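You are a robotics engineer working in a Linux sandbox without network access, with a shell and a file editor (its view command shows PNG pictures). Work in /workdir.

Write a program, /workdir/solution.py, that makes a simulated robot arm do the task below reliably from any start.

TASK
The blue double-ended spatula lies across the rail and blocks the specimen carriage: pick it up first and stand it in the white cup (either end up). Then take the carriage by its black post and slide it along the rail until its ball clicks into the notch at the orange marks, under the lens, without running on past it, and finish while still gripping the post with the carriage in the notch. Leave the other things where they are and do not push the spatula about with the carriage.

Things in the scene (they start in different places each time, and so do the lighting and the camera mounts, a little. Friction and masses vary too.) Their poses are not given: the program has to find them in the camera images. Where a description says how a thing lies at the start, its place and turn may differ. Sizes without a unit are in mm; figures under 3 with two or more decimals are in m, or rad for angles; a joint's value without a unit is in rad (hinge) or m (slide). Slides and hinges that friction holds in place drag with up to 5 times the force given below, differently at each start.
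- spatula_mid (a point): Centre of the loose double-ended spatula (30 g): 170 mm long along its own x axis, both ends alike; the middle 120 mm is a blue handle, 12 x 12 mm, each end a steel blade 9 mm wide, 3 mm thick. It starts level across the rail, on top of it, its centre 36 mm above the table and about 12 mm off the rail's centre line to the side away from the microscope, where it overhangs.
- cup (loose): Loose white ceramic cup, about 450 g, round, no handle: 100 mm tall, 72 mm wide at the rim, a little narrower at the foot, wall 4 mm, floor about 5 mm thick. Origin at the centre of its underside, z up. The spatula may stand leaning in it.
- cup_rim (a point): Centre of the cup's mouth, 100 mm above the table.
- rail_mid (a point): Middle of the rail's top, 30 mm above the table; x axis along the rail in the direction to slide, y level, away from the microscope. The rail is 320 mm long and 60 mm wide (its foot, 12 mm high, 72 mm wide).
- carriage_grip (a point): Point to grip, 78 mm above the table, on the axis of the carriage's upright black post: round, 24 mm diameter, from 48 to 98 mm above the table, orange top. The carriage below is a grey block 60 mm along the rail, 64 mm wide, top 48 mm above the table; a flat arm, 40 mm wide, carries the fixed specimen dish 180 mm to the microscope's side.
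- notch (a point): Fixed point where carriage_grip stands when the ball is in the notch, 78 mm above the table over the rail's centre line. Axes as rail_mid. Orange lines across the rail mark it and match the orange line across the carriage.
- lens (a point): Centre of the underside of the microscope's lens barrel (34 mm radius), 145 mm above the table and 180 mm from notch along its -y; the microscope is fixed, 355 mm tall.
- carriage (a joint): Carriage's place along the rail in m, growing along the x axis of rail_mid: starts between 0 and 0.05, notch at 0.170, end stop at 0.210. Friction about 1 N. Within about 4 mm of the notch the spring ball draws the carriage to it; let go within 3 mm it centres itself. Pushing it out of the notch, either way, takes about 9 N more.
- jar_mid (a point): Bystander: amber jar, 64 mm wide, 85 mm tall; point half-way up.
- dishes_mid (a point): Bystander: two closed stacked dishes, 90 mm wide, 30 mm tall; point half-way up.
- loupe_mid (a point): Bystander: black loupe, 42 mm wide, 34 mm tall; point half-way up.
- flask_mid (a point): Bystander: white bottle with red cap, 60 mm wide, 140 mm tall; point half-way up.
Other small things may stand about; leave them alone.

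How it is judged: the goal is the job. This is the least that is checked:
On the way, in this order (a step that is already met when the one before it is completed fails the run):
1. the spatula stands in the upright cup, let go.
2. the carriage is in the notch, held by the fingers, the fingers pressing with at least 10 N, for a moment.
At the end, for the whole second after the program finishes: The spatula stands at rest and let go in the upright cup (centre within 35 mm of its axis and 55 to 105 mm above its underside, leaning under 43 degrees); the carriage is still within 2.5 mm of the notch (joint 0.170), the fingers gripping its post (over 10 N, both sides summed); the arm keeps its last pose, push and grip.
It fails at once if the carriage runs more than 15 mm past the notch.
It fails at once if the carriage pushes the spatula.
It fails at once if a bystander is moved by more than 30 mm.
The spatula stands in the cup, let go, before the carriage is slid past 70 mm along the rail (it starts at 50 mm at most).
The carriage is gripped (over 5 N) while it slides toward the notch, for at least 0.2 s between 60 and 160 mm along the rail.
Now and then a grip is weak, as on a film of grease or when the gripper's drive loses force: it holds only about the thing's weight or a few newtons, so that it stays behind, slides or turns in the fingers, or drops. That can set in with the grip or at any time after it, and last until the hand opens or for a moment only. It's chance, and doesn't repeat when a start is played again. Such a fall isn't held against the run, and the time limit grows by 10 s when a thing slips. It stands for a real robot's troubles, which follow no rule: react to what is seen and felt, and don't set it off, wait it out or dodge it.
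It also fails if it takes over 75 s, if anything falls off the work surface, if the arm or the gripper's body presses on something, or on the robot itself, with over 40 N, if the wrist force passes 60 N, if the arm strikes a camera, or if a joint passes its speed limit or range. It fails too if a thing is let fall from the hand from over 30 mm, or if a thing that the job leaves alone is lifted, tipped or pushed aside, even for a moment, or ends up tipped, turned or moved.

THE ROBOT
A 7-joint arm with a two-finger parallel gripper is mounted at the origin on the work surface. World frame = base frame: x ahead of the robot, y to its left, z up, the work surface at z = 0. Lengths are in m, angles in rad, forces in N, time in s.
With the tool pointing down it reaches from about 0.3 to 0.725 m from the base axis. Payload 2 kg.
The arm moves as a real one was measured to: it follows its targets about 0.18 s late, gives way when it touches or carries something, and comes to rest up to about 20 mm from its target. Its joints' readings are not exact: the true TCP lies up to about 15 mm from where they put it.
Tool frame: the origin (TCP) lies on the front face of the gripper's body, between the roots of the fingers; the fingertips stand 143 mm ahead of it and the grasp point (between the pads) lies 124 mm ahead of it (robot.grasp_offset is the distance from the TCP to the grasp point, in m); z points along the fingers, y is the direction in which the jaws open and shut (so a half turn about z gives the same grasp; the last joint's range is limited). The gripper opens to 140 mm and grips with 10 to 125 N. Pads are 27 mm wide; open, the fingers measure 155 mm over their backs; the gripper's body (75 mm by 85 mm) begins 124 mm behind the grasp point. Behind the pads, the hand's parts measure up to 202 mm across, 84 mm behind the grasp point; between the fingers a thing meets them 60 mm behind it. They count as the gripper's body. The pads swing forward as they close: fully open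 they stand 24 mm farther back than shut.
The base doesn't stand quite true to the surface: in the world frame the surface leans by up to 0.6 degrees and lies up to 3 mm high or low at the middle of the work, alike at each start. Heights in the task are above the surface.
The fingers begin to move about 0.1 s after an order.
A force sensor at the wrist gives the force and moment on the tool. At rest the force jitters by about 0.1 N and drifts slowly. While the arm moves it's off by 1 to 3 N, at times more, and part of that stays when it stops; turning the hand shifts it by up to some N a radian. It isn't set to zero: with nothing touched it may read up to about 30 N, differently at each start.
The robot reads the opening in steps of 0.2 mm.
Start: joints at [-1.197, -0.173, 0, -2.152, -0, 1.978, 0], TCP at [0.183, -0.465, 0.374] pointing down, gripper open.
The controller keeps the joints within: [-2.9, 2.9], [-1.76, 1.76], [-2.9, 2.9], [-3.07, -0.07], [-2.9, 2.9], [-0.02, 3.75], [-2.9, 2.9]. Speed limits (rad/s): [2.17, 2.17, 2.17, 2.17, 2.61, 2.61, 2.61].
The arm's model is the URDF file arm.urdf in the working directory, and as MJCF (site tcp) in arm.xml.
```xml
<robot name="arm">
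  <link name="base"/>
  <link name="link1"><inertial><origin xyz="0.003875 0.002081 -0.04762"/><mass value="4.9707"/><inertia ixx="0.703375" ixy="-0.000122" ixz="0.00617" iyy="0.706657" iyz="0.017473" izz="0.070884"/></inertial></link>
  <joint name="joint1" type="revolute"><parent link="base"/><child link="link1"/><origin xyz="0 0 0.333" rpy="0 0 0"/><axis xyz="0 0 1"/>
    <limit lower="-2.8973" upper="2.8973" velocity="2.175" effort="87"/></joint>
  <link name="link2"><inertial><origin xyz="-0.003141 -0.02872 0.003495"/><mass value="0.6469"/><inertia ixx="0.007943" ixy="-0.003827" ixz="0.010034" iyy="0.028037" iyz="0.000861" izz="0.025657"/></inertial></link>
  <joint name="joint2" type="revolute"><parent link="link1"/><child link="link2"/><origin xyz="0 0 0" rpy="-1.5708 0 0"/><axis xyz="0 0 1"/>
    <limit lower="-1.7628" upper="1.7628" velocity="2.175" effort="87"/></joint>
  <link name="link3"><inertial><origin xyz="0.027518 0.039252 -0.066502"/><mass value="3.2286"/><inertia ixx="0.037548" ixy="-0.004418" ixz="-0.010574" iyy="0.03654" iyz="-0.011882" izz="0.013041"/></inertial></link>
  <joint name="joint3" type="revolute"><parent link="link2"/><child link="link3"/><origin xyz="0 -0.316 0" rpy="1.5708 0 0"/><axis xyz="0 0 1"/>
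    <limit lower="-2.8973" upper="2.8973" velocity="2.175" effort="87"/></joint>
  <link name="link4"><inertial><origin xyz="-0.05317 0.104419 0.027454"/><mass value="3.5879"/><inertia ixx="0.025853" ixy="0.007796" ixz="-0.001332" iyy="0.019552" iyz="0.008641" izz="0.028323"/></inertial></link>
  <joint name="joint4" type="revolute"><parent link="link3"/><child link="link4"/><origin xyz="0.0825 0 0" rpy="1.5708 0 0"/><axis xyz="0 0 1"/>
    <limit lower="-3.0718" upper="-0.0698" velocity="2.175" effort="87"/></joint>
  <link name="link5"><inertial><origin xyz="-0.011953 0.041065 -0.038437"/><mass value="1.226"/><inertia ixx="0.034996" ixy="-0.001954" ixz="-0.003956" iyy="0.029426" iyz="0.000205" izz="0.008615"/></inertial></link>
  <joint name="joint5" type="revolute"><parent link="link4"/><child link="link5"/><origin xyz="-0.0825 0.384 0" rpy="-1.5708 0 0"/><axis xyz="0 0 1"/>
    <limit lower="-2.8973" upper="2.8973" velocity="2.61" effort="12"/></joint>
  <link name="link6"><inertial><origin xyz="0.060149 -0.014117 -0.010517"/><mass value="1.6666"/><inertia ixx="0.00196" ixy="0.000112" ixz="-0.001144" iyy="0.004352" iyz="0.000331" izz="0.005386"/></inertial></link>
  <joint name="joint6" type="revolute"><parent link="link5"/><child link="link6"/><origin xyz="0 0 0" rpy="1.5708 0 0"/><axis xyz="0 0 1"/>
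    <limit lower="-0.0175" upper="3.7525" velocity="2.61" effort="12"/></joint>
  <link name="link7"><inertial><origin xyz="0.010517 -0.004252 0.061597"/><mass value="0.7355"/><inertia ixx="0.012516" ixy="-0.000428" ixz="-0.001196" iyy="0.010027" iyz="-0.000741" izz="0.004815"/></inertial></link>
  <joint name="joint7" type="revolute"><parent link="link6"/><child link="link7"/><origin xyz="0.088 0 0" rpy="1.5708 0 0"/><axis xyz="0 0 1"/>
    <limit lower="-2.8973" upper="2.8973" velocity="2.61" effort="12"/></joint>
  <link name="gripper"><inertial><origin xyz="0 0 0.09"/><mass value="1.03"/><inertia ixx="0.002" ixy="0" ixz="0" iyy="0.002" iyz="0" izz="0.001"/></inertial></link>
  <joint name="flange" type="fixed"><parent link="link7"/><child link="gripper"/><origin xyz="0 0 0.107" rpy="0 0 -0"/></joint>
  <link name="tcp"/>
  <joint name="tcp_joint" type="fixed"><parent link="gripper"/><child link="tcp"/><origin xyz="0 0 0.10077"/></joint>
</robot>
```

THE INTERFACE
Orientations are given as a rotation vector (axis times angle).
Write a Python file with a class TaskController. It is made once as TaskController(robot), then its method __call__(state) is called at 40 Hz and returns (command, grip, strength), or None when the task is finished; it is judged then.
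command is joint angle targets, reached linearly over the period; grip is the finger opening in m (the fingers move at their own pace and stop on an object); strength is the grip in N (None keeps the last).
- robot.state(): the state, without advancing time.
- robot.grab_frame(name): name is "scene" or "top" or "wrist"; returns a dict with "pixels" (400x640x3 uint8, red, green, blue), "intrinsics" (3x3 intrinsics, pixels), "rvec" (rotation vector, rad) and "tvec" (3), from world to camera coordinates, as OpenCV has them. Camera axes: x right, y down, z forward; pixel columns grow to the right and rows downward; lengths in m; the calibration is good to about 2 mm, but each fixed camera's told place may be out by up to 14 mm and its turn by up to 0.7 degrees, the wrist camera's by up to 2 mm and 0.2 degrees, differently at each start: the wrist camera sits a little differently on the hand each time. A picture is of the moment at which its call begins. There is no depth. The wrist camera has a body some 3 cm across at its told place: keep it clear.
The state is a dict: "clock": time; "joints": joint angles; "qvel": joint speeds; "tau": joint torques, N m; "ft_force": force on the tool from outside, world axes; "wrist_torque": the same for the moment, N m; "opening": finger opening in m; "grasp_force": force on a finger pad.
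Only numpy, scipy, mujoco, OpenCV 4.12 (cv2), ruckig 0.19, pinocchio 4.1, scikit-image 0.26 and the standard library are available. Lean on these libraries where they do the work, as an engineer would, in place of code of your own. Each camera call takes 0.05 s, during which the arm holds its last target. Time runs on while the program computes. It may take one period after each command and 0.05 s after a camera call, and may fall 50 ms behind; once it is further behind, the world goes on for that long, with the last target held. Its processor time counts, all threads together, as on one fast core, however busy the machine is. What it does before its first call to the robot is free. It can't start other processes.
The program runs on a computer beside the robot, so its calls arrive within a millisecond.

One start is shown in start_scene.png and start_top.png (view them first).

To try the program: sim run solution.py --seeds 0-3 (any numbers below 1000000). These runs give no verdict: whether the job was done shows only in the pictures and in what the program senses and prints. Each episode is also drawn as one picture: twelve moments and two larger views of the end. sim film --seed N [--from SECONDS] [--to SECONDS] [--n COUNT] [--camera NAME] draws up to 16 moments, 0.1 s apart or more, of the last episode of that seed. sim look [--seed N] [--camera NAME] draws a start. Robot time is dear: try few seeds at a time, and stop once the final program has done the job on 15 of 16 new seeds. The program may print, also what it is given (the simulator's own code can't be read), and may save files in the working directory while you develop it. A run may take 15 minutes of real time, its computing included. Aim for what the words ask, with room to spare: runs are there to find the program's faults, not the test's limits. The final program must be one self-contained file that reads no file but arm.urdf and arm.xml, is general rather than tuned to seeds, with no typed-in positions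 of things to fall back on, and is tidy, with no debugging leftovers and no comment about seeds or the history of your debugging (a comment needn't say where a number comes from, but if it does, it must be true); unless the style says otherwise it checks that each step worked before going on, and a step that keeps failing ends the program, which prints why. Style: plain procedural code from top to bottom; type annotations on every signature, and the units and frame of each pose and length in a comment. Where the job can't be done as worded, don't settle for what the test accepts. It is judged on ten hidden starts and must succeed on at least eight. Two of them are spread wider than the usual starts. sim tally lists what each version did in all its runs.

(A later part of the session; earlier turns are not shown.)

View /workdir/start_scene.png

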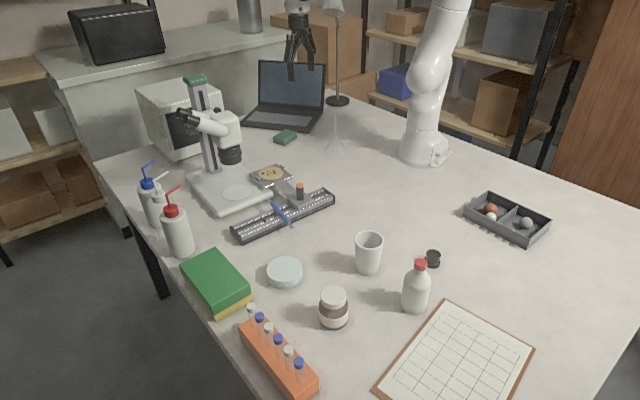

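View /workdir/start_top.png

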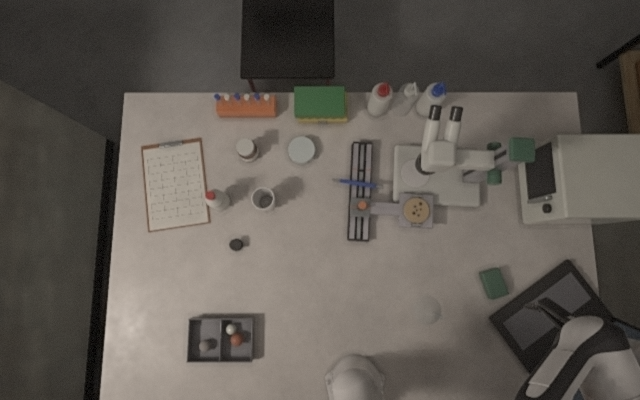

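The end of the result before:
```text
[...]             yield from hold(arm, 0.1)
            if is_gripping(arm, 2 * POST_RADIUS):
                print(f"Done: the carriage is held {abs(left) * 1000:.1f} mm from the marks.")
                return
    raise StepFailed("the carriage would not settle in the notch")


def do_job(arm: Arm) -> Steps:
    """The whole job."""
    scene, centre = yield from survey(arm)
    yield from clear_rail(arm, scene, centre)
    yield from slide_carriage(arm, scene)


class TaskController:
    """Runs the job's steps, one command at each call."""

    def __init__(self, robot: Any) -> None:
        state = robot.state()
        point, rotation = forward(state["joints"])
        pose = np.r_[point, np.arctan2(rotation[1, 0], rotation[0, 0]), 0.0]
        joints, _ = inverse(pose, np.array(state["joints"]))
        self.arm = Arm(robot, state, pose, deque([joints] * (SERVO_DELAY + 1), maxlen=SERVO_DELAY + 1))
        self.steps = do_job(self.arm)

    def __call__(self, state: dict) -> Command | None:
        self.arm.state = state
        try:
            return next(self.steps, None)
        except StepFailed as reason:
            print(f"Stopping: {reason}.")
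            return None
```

```bash
cd /workdir && sim run solution.py --seeds 1000-1003 2>&1 | tail -40
```

```text
seed 1000: ran (33.55 s, 0.6 s of it while the program computed)
  peaks (forces smoothed over 0.04 s; joint_speed as a share of its limit): {'wrist_N': 6.62, 'joint_speed': 0.65}
  printed:
    Done: the carriage is held 0.4 mm from the marks.
seed 1001: ran (32.47 s, 0.9 s of it while the program computed)
  peaks (forces smoothed over 0.04 s; joint_speed as a share of its limit): {'wrist_N': 6.33, 'joint_speed': 0.64}
  printed:
    Done: the carriage is held 0.6 mm from the marks.
seed 1002: ran (35.98 s, 0.7 s of it while the program computed)
  peaks (forces smoothed over 0.04 s; joint_speed as a share of its limit): {'wrist_N': 6.18, 'joint_speed': 0.65}
  printed:
    Done: the carriage is held 0.5 mm from the marks.
seed 1003: ran (32.38 s, 0.63 s of it while the program computed)
  peaks (forces smoothed over 0.04 s; joint_speed as a share of its limit): {'wrist_N': 6.59, 'joint_speed': 0.64}
  printed:
    Done: the carriage is held 0.5 mm from the marks.
seed 1000 drawn, picture: /workdir/pics/film_30_1000.png
seed 1001 drawn, picture: /workdir/pics/film_30_1001.png
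seed 1002 drawn, picture: /workdir/pics/film_30_1002.png
seed 1003 drawn, picture: /workdir/pics/film_30_1003.png
4 run
```

View /workdir/pics/film_30_1000.png

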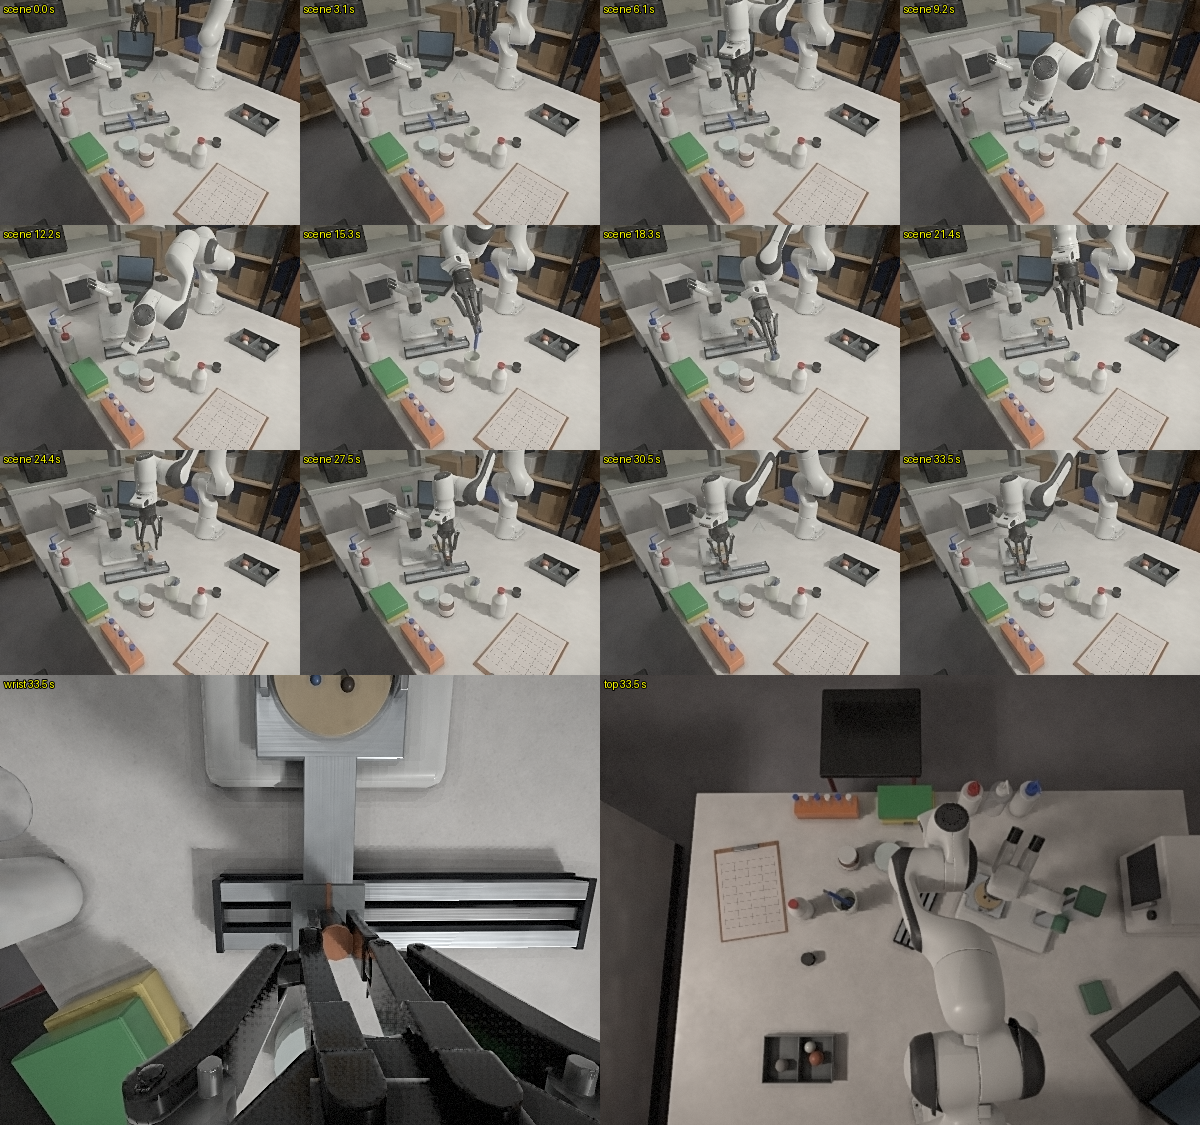

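```bash
cd /workdir && sim run solution.py --seeds 1004-1007 2>&1 | tail -40
cat > dev/ends.py <<'E'
import sys,glob,cv2,numpy as np
rows=[]
for s in sys.argv[1:]:
    f=sorted(glob.glob(f'pics/film_*_{s}.png'),key=lambda p:int(p.split('_')[1]))[-1]
    im=cv2.imread(f)[675:]
    w=im[0:330,100:600]; t=im[70:400,700:1200]
    r=np.hstack([w,t]); cv2.putText(r,s,(5,25),0,0.8,(0,255,255),2); rows.append(r)
if len(rows)%2: rows.append(np.zeros_like(rows[0]))
cv2.imwrite('m.png',np.vstack([np.hstack(rows[i:i+2]) for i in range(0,len(rows),2)]))
E
python3 dev/ends.py 1000 1001 1002 1003 1004 1005 1006 1007
```

```text
seed 1004: ran (33.3 s, 0.55 s of it while the program computed)
  peaks (forces smoothed over 0.04 s; joint_speed as a share of its limit): {'wrist_N': 6.13, 'joint_speed': 0.65}
  printed:
    Done: the carriage is held 0.8 mm from the marks.
seed 1005: ran (34.88 s, 0.91 s of it while the program computed)
  peaks (forces smoothed over 0.04 s; joint_speed as a share of its limit): {'wrist_N': 6.95, 'joint_speed': 0.65}
  printed:
    Done: the carriage is held 0.5 mm from the marks.
seed 1006: ran (33.71 s, 0.58 s of it while the program computed)
  peaks (forces smoothed over 0.04 s; joint_speed as a share of its limit): {'wrist_N': 7.7, 'joint_speed': 0.65}
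  printed:
    Done: the carriage is held 0.6 mm from the marks.
seed 1007: ran (38.62 s, 0.64 s of it while the program computed)
  peaks (forces smoothed over 0.04 s; joint_speed as a share of its limit): {'wrist_N': 6.0, 'joint_speed': 0.69}
  printed:
    Done: the carriage is held 0.5 mm from the marks.
seed 1004 drawn, picture: /workdir/pics/film_34_1004.png
seed 1005 drawn, picture: /workdir/pics/film_34_1005.png
seed 1006 drawn, picture: /workdir/pics/film_34_1006.png
seed 1007 drawn, picture: /workdir/pics/film_34_1007.png
4 run
```

View /workdir/m.png

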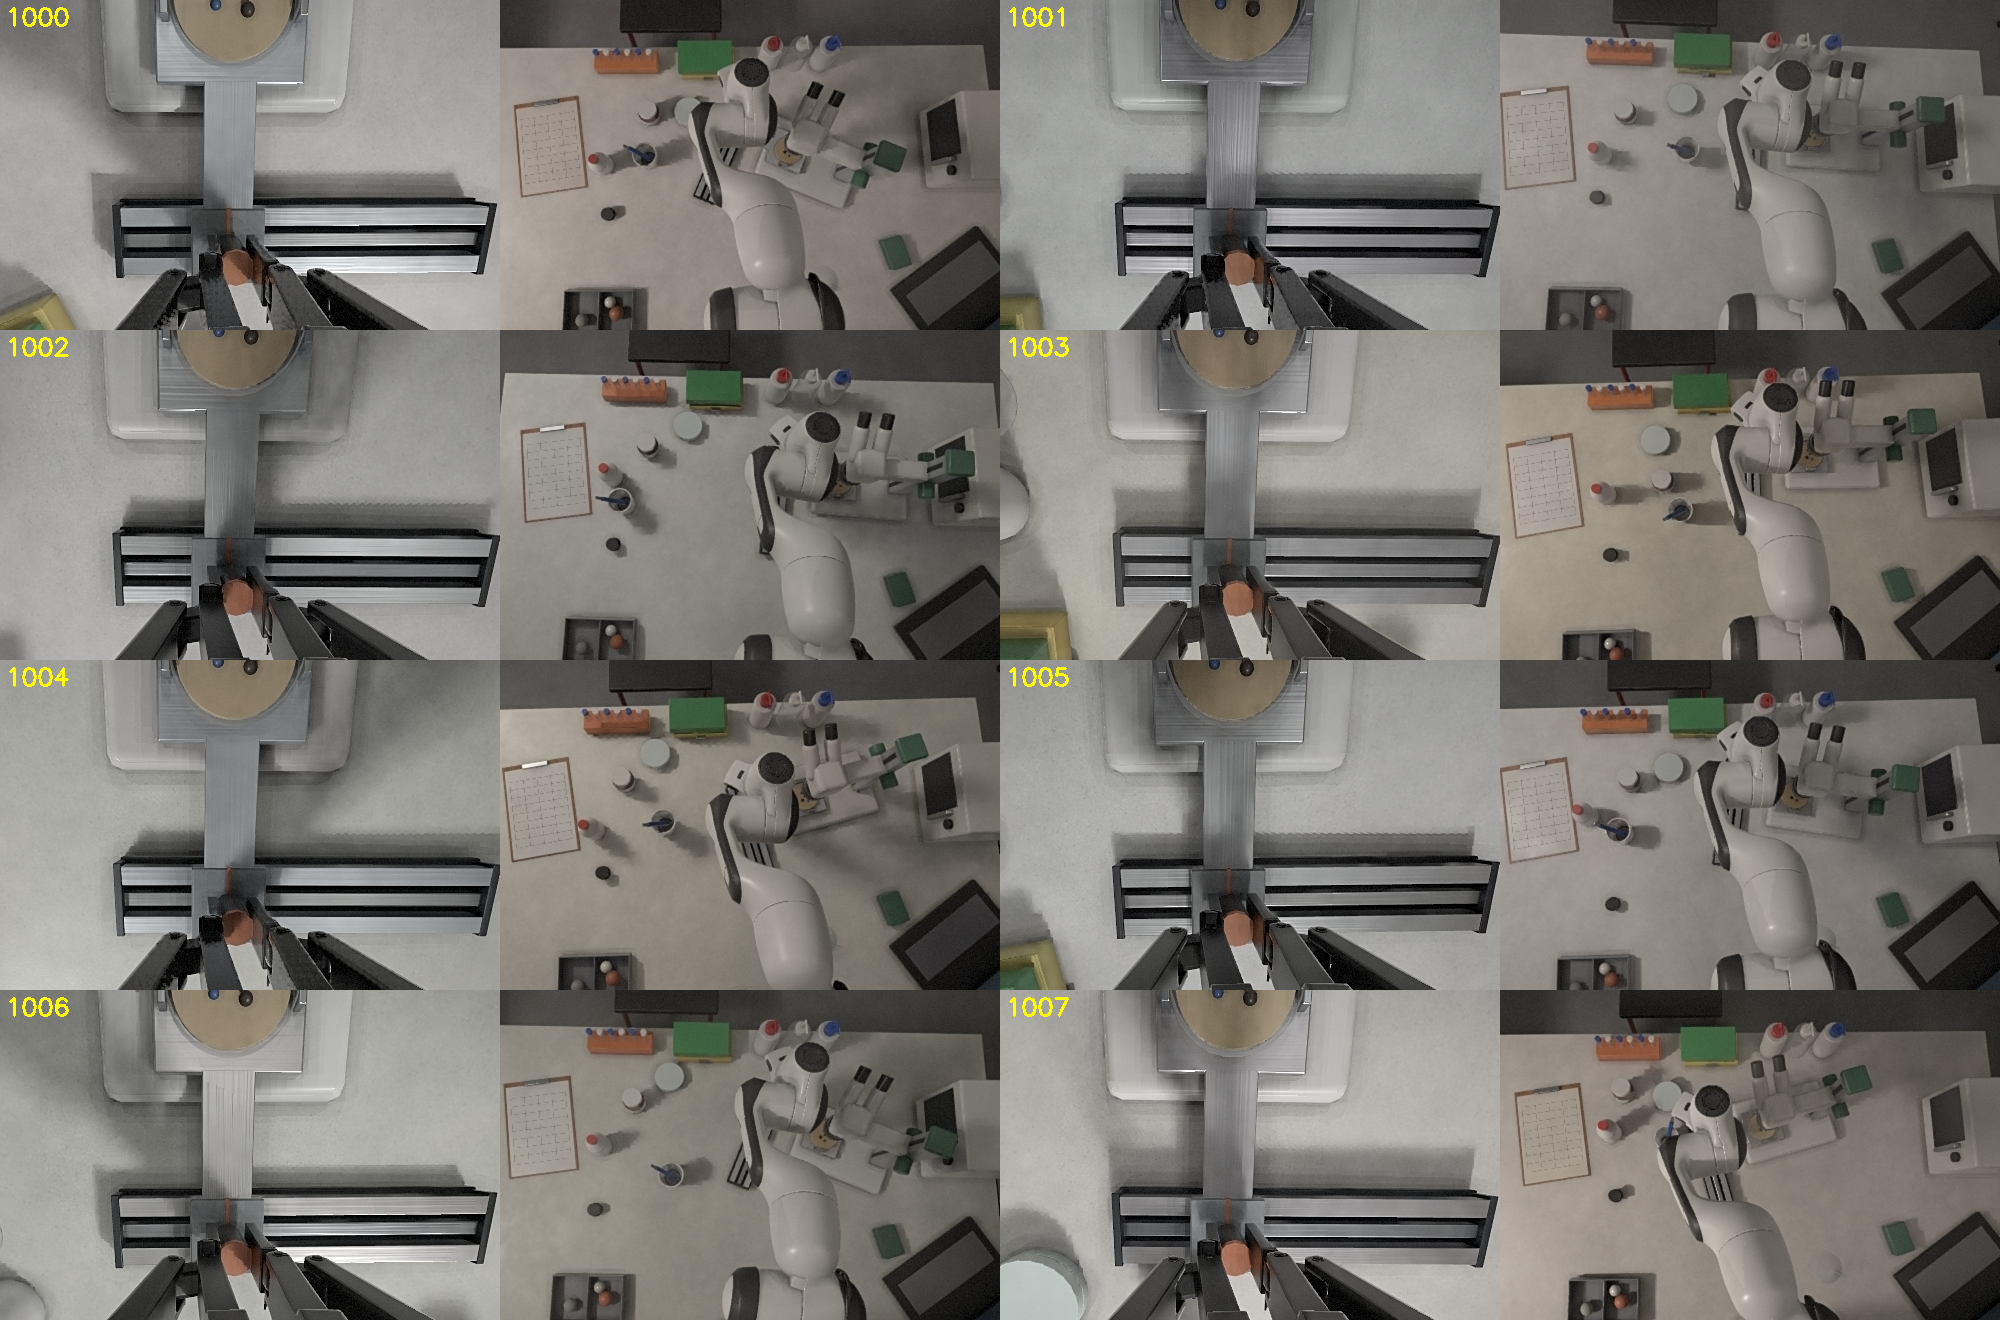

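View /workdir/pics/film_34_1007.png

```bash
cd /workdir && sim run solution.py --seeds 1008-1011 2>&1 | tail -40; sim tally | tail -3
```

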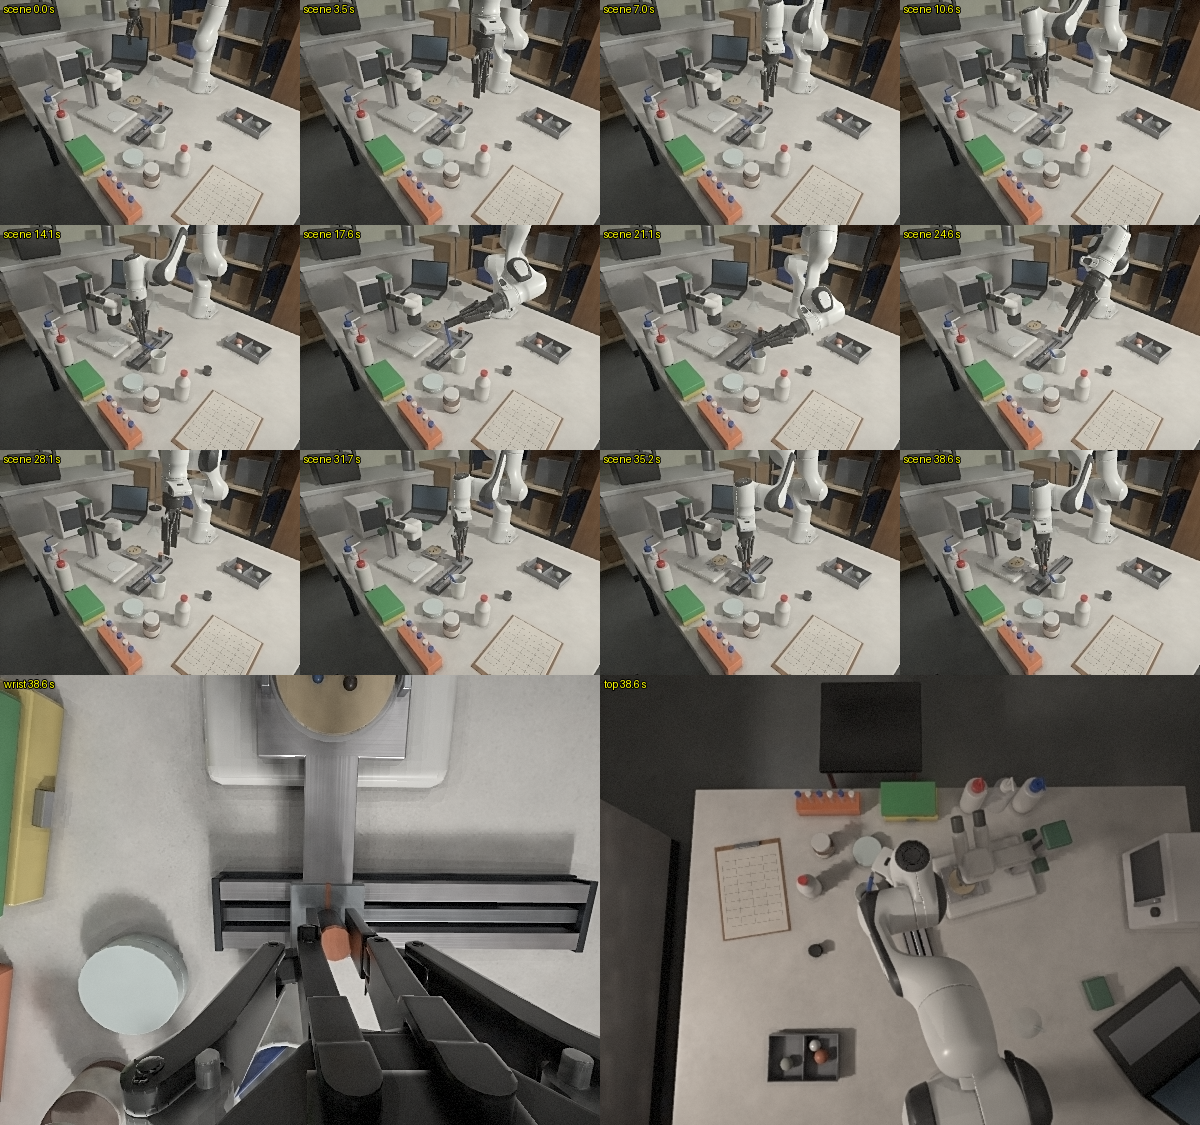

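```text
seed 1008: ran (36.34 s, 0.74 s of it while the program computed)
  peaks (forces smoothed over 0.04 s; joint_speed as a share of its limit): {'wrist_N': 5.71, 'joint_speed': 0.65}
  printed:
    Done: the carriage is held 0.4 mm from the marks.
seed 1009: ran (35.53 s, 0.6 s of it while the program computed)
  peaks (forces smoothed over 0.04 s; joint_speed as a share of its limit): {'wrist_N': 5.57, 'joint_speed': 0.65}
  printed:
    Done: the carriage is held 0.4 mm from the marks.
seed 1010: ran (34.41 s, 0.63 s of it while the program computed)
  peaks (forces smoothed over 0.04 s; joint_speed as a share of its limit): {'wrist_N': 7.13, 'joint_speed': 0.65}
  printed:
    The spatula has shifted in the fingers: aiming anew.
    Done: the carriage is held 0.6 mm from the marks.
seed 1011: ran (35.0 s, 0.5 s of it while the program computed)
  peaks (forces smoothed over 0.04 s; joint_speed as a share of its limit): {'wrist_N': 7.7, 'joint_speed': 0.65}
  printed:
    Done: the carriage is held 0.2 mm from the marks.
seed 1008 drawn, picture: /workdir/pics/film_38_1008.png
seed 1009 drawn, picture: /workdir/pics/film_38_1009.png
seed 1010 drawn, picture: /workdir/pics/film_38_1010.png
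seed 1011 drawn, picture: /workdir/pics/film_38_1011.png
4 run
version 6, dev/fault.py: 13 runs, on seeds 6,8,10-17; peak wrist force 12 N, highest fall 95 mm, largest shift of a thing to be left alone 5 mm
version 7, dev/wrap.py: 2 runs, on seeds 123,131; peak wrist force 7 N, highest fall 0 mm, largest shift of a thing to be left alone 0 mm
version 8, solution.py as it stands: 12 runs, on seeds 1000-1011; peak wrist force 8 N, highest fall 0 mm, largest shift of a thing to be left alone 0 mm
```

```bash
cd /workdir && sim film --seed 1007 --from 26 --to 38.6 --n 12 --camera wrist; sim film --seed 1007 --from 30 --to 38.6 --n 4 --camera scene; sim look --seed 1007 --camera top
```

```text
picture: /workdir/pics/part_1_1007.png
picture: /workdir/pics/part_2_1007.png
picture: /workdir/pics/look_61.png
```

View /workdir/pics/part_1_1007.png

View /workdir/pics/part_2_1007.png

View /workdir/pics/look_61.png

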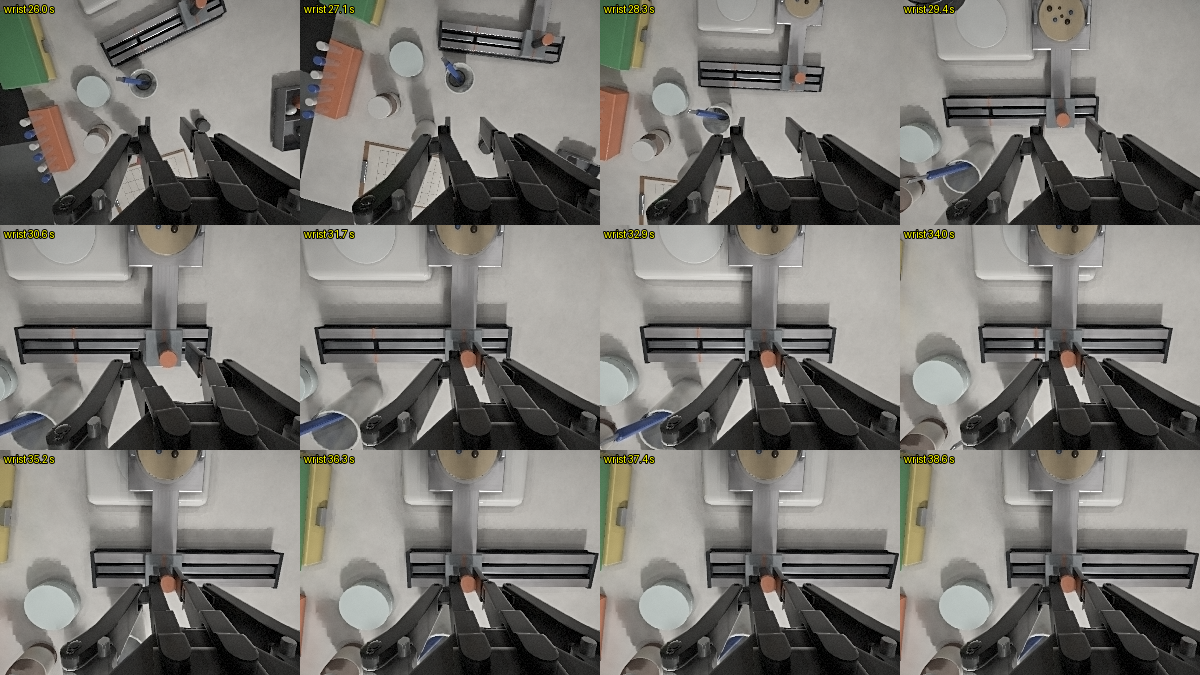

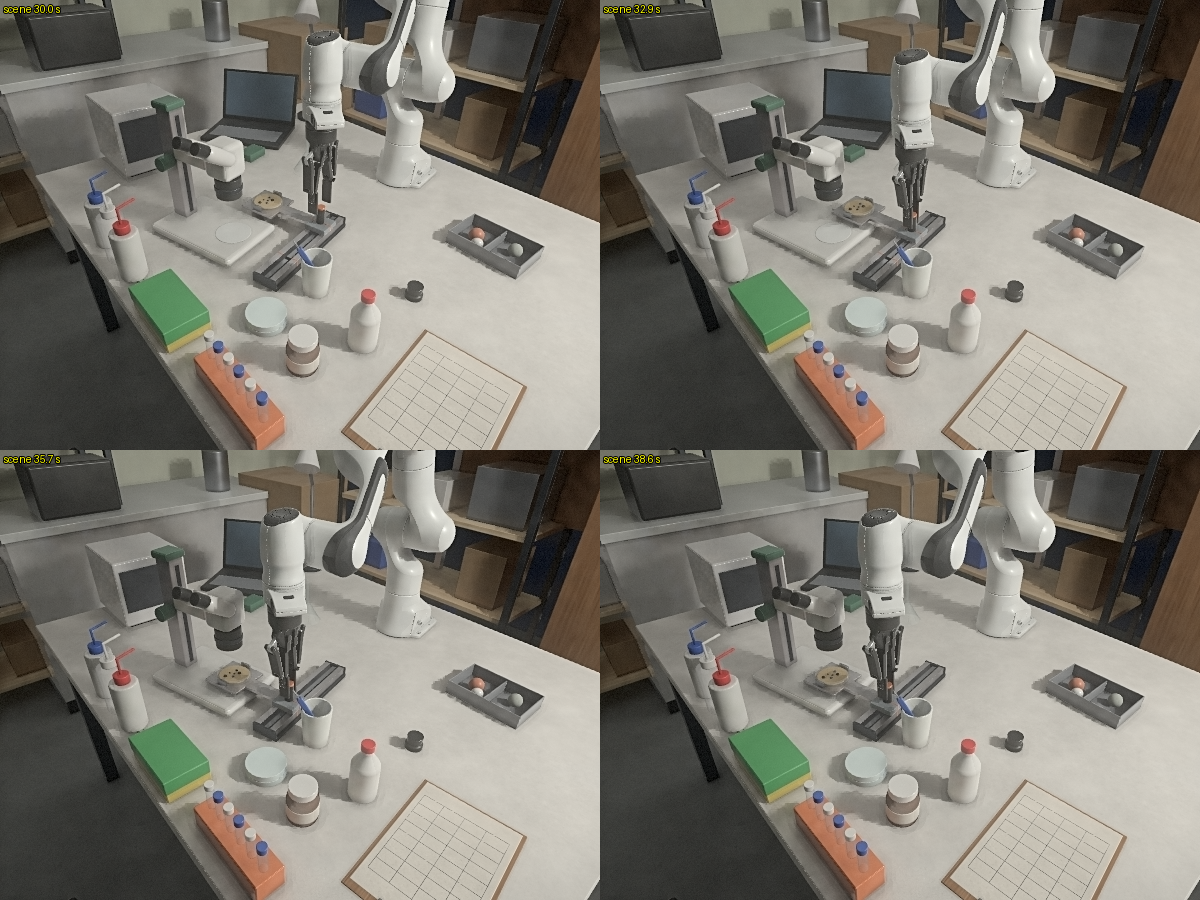

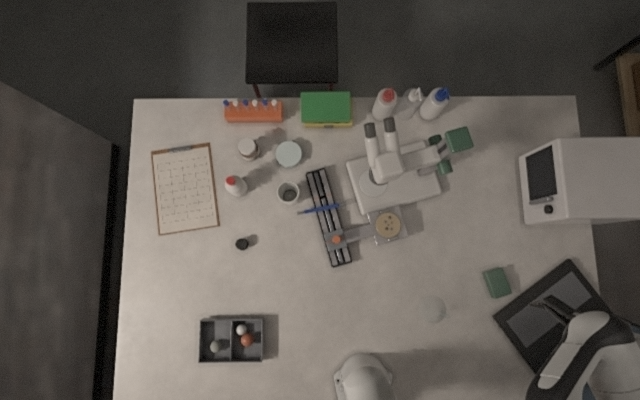

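```bash
cd /workdir && sim run solution.py --seeds 1012-1015 2>&1 | tail -40; sim tally | tail -2; python3 dev/ends.py 1008 1009 1010 1011 1012 1013 1014 1015
```

```text
seed 1012: ran (33.09 s, 0.72 s of it while the program computed)
  peaks (forces smoothed over 0.04 s; joint_speed as a share of its limit): {'wrist_N': 8.5, 'joint_speed': 0.65}
  printed:
    Done: the carriage is held 0.6 mm from the marks.
seed 1013: ran (34.11 s, 0.61 s of it while the program computed)
  peaks (forces smoothed over 0.04 s; joint_speed as a share of its limit): {'wrist_N': 4.98, 'joint_speed': 0.65}
  printed:
    The grip is weak: gripping again.
    Done: the carriage is held 0.5 mm from the marks.
seed 1014: ran (33.82 s, 0.62 s of it while the program computed)
  peaks (forces smoothed over 0.04 s; joint_speed as a share of its limit): {'wrist_N': 7.81, 'joint_speed': 0.65}
  printed:
    The grip is weak: gripping again.
    Done: the carriage is held 0.5 mm from the marks.
seed 1015: ran (32.26 s, 0.51 s of it while the program computed)
  peaks (forces smoothed over 0.04 s; joint_speed as a share of its limit): {'wrist_N': 5.35, 'joint_speed': 0.65}
  printed:
    Done: the carriage is held 0.5 mm from the marks.
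seed 1012 drawn, picture: /workdir/pics/film_42_1012.png
seed 1013 drawn, picture: /workdir/pics/film_42_1013.png
seed 1014 drawn, picture: /workdir/pics/film_42_1014.png
seed 1015 drawn, picture: /workdir/pics/film_42_1015.png
4 run
version 7, dev/wrap.py: 2 runs, on seeds 123,131; peak wrist force 7 N, highest fall 0 mm, largest shift of a thing to be left alone 0 mm
version 8, solution.py as it stands: 16 runs, on seeds 1000-1015; peak wrist force 8 N, highest fall 1 mm, largest shift of a thing to be left alone 0 mm
```

View /workdir/m.png

View /workdir/pics/film_38_1010.png

```bash
cd /workdir && md5sum solution.py && grep -nE "seed|debug|TODO|open\(|pickle|imwrite" solution.py; sim tally
```

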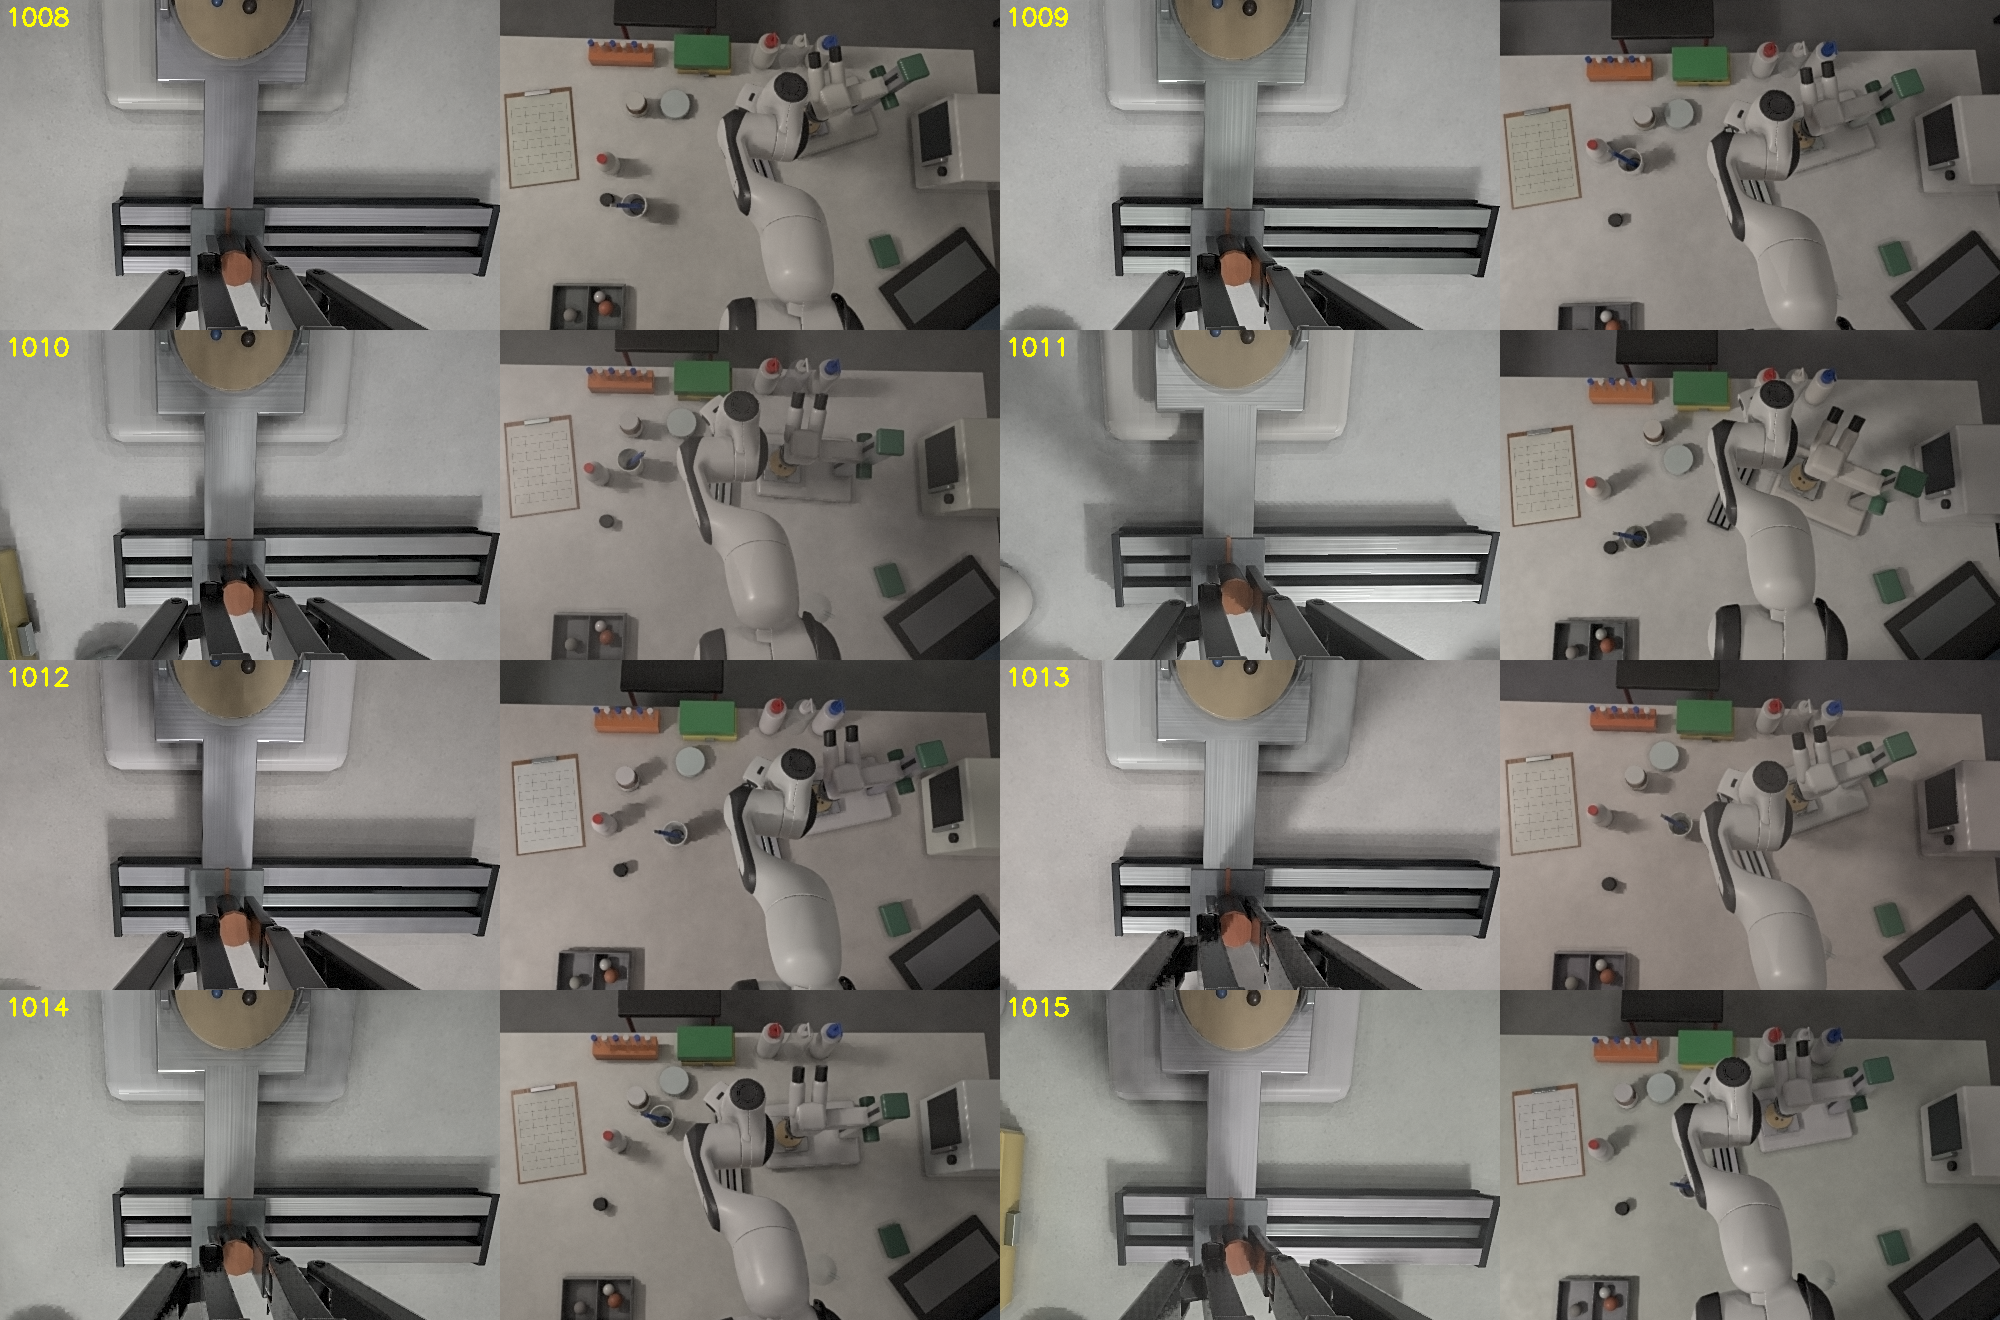

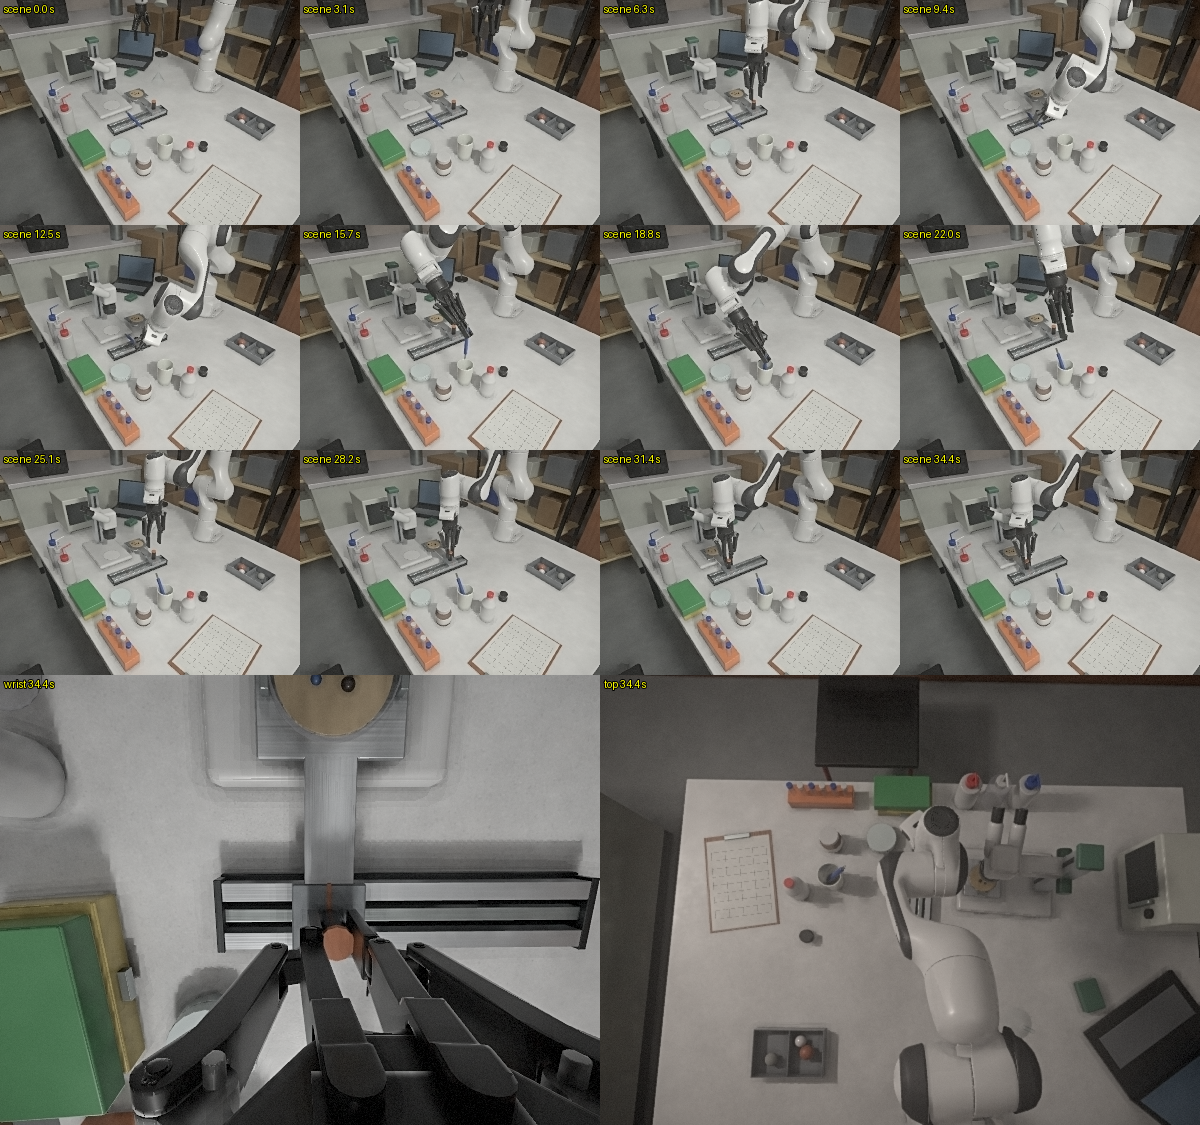

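```text
b3e563f8e182a727563937e73521a5a3  solution.py
version 1, dev/probe.py: 1 runs, on seeds 1; peak wrist force 2 N, highest fall 0 mm, largest shift of a thing to be left alone 0 mm
version 2, dev/probe2.py: 1 runs, on seeds 1; peak wrist force 2 N, highest fall 0 mm, largest shift of a thing to be left alone 0 mm
version 3, dev/wrap.py: 1 runs, on seeds 1; peak wrist force 13 N, highest fall 1 mm, largest shift of a thing to be left alone 0 mm
version 4, dev/wrap.py: 4 runs, on seeds 7,104,109,139; peak wrist force 11 N, highest fall 0 mm, largest shift of a thing to be left alone 0 mm
version 5, dev/fault.py: 4 runs, on seeds 2-5; peak wrist force 8 N, highest fall 86 mm, largest shift of a thing to be left alone 0 mm
version 6, dev/fault.py: 13 runs, on seeds 6,8,10-17; peak wrist force 12 N, highest fall 95 mm, largest shift of a thing to be left alone 5 mm
version 7, dev/wrap.py: 2 runs, on seeds 123,131; peak wrist force 7 N, highest fall 0 mm, largest shift of a thing to be left alone 0 mm
version 8, solution.py as it stands: 16 runs, on seeds 1000-1015; peak wrist force 8 N, highest fall 1 mm, largest shift of a thing to be left alone 0 mm
```

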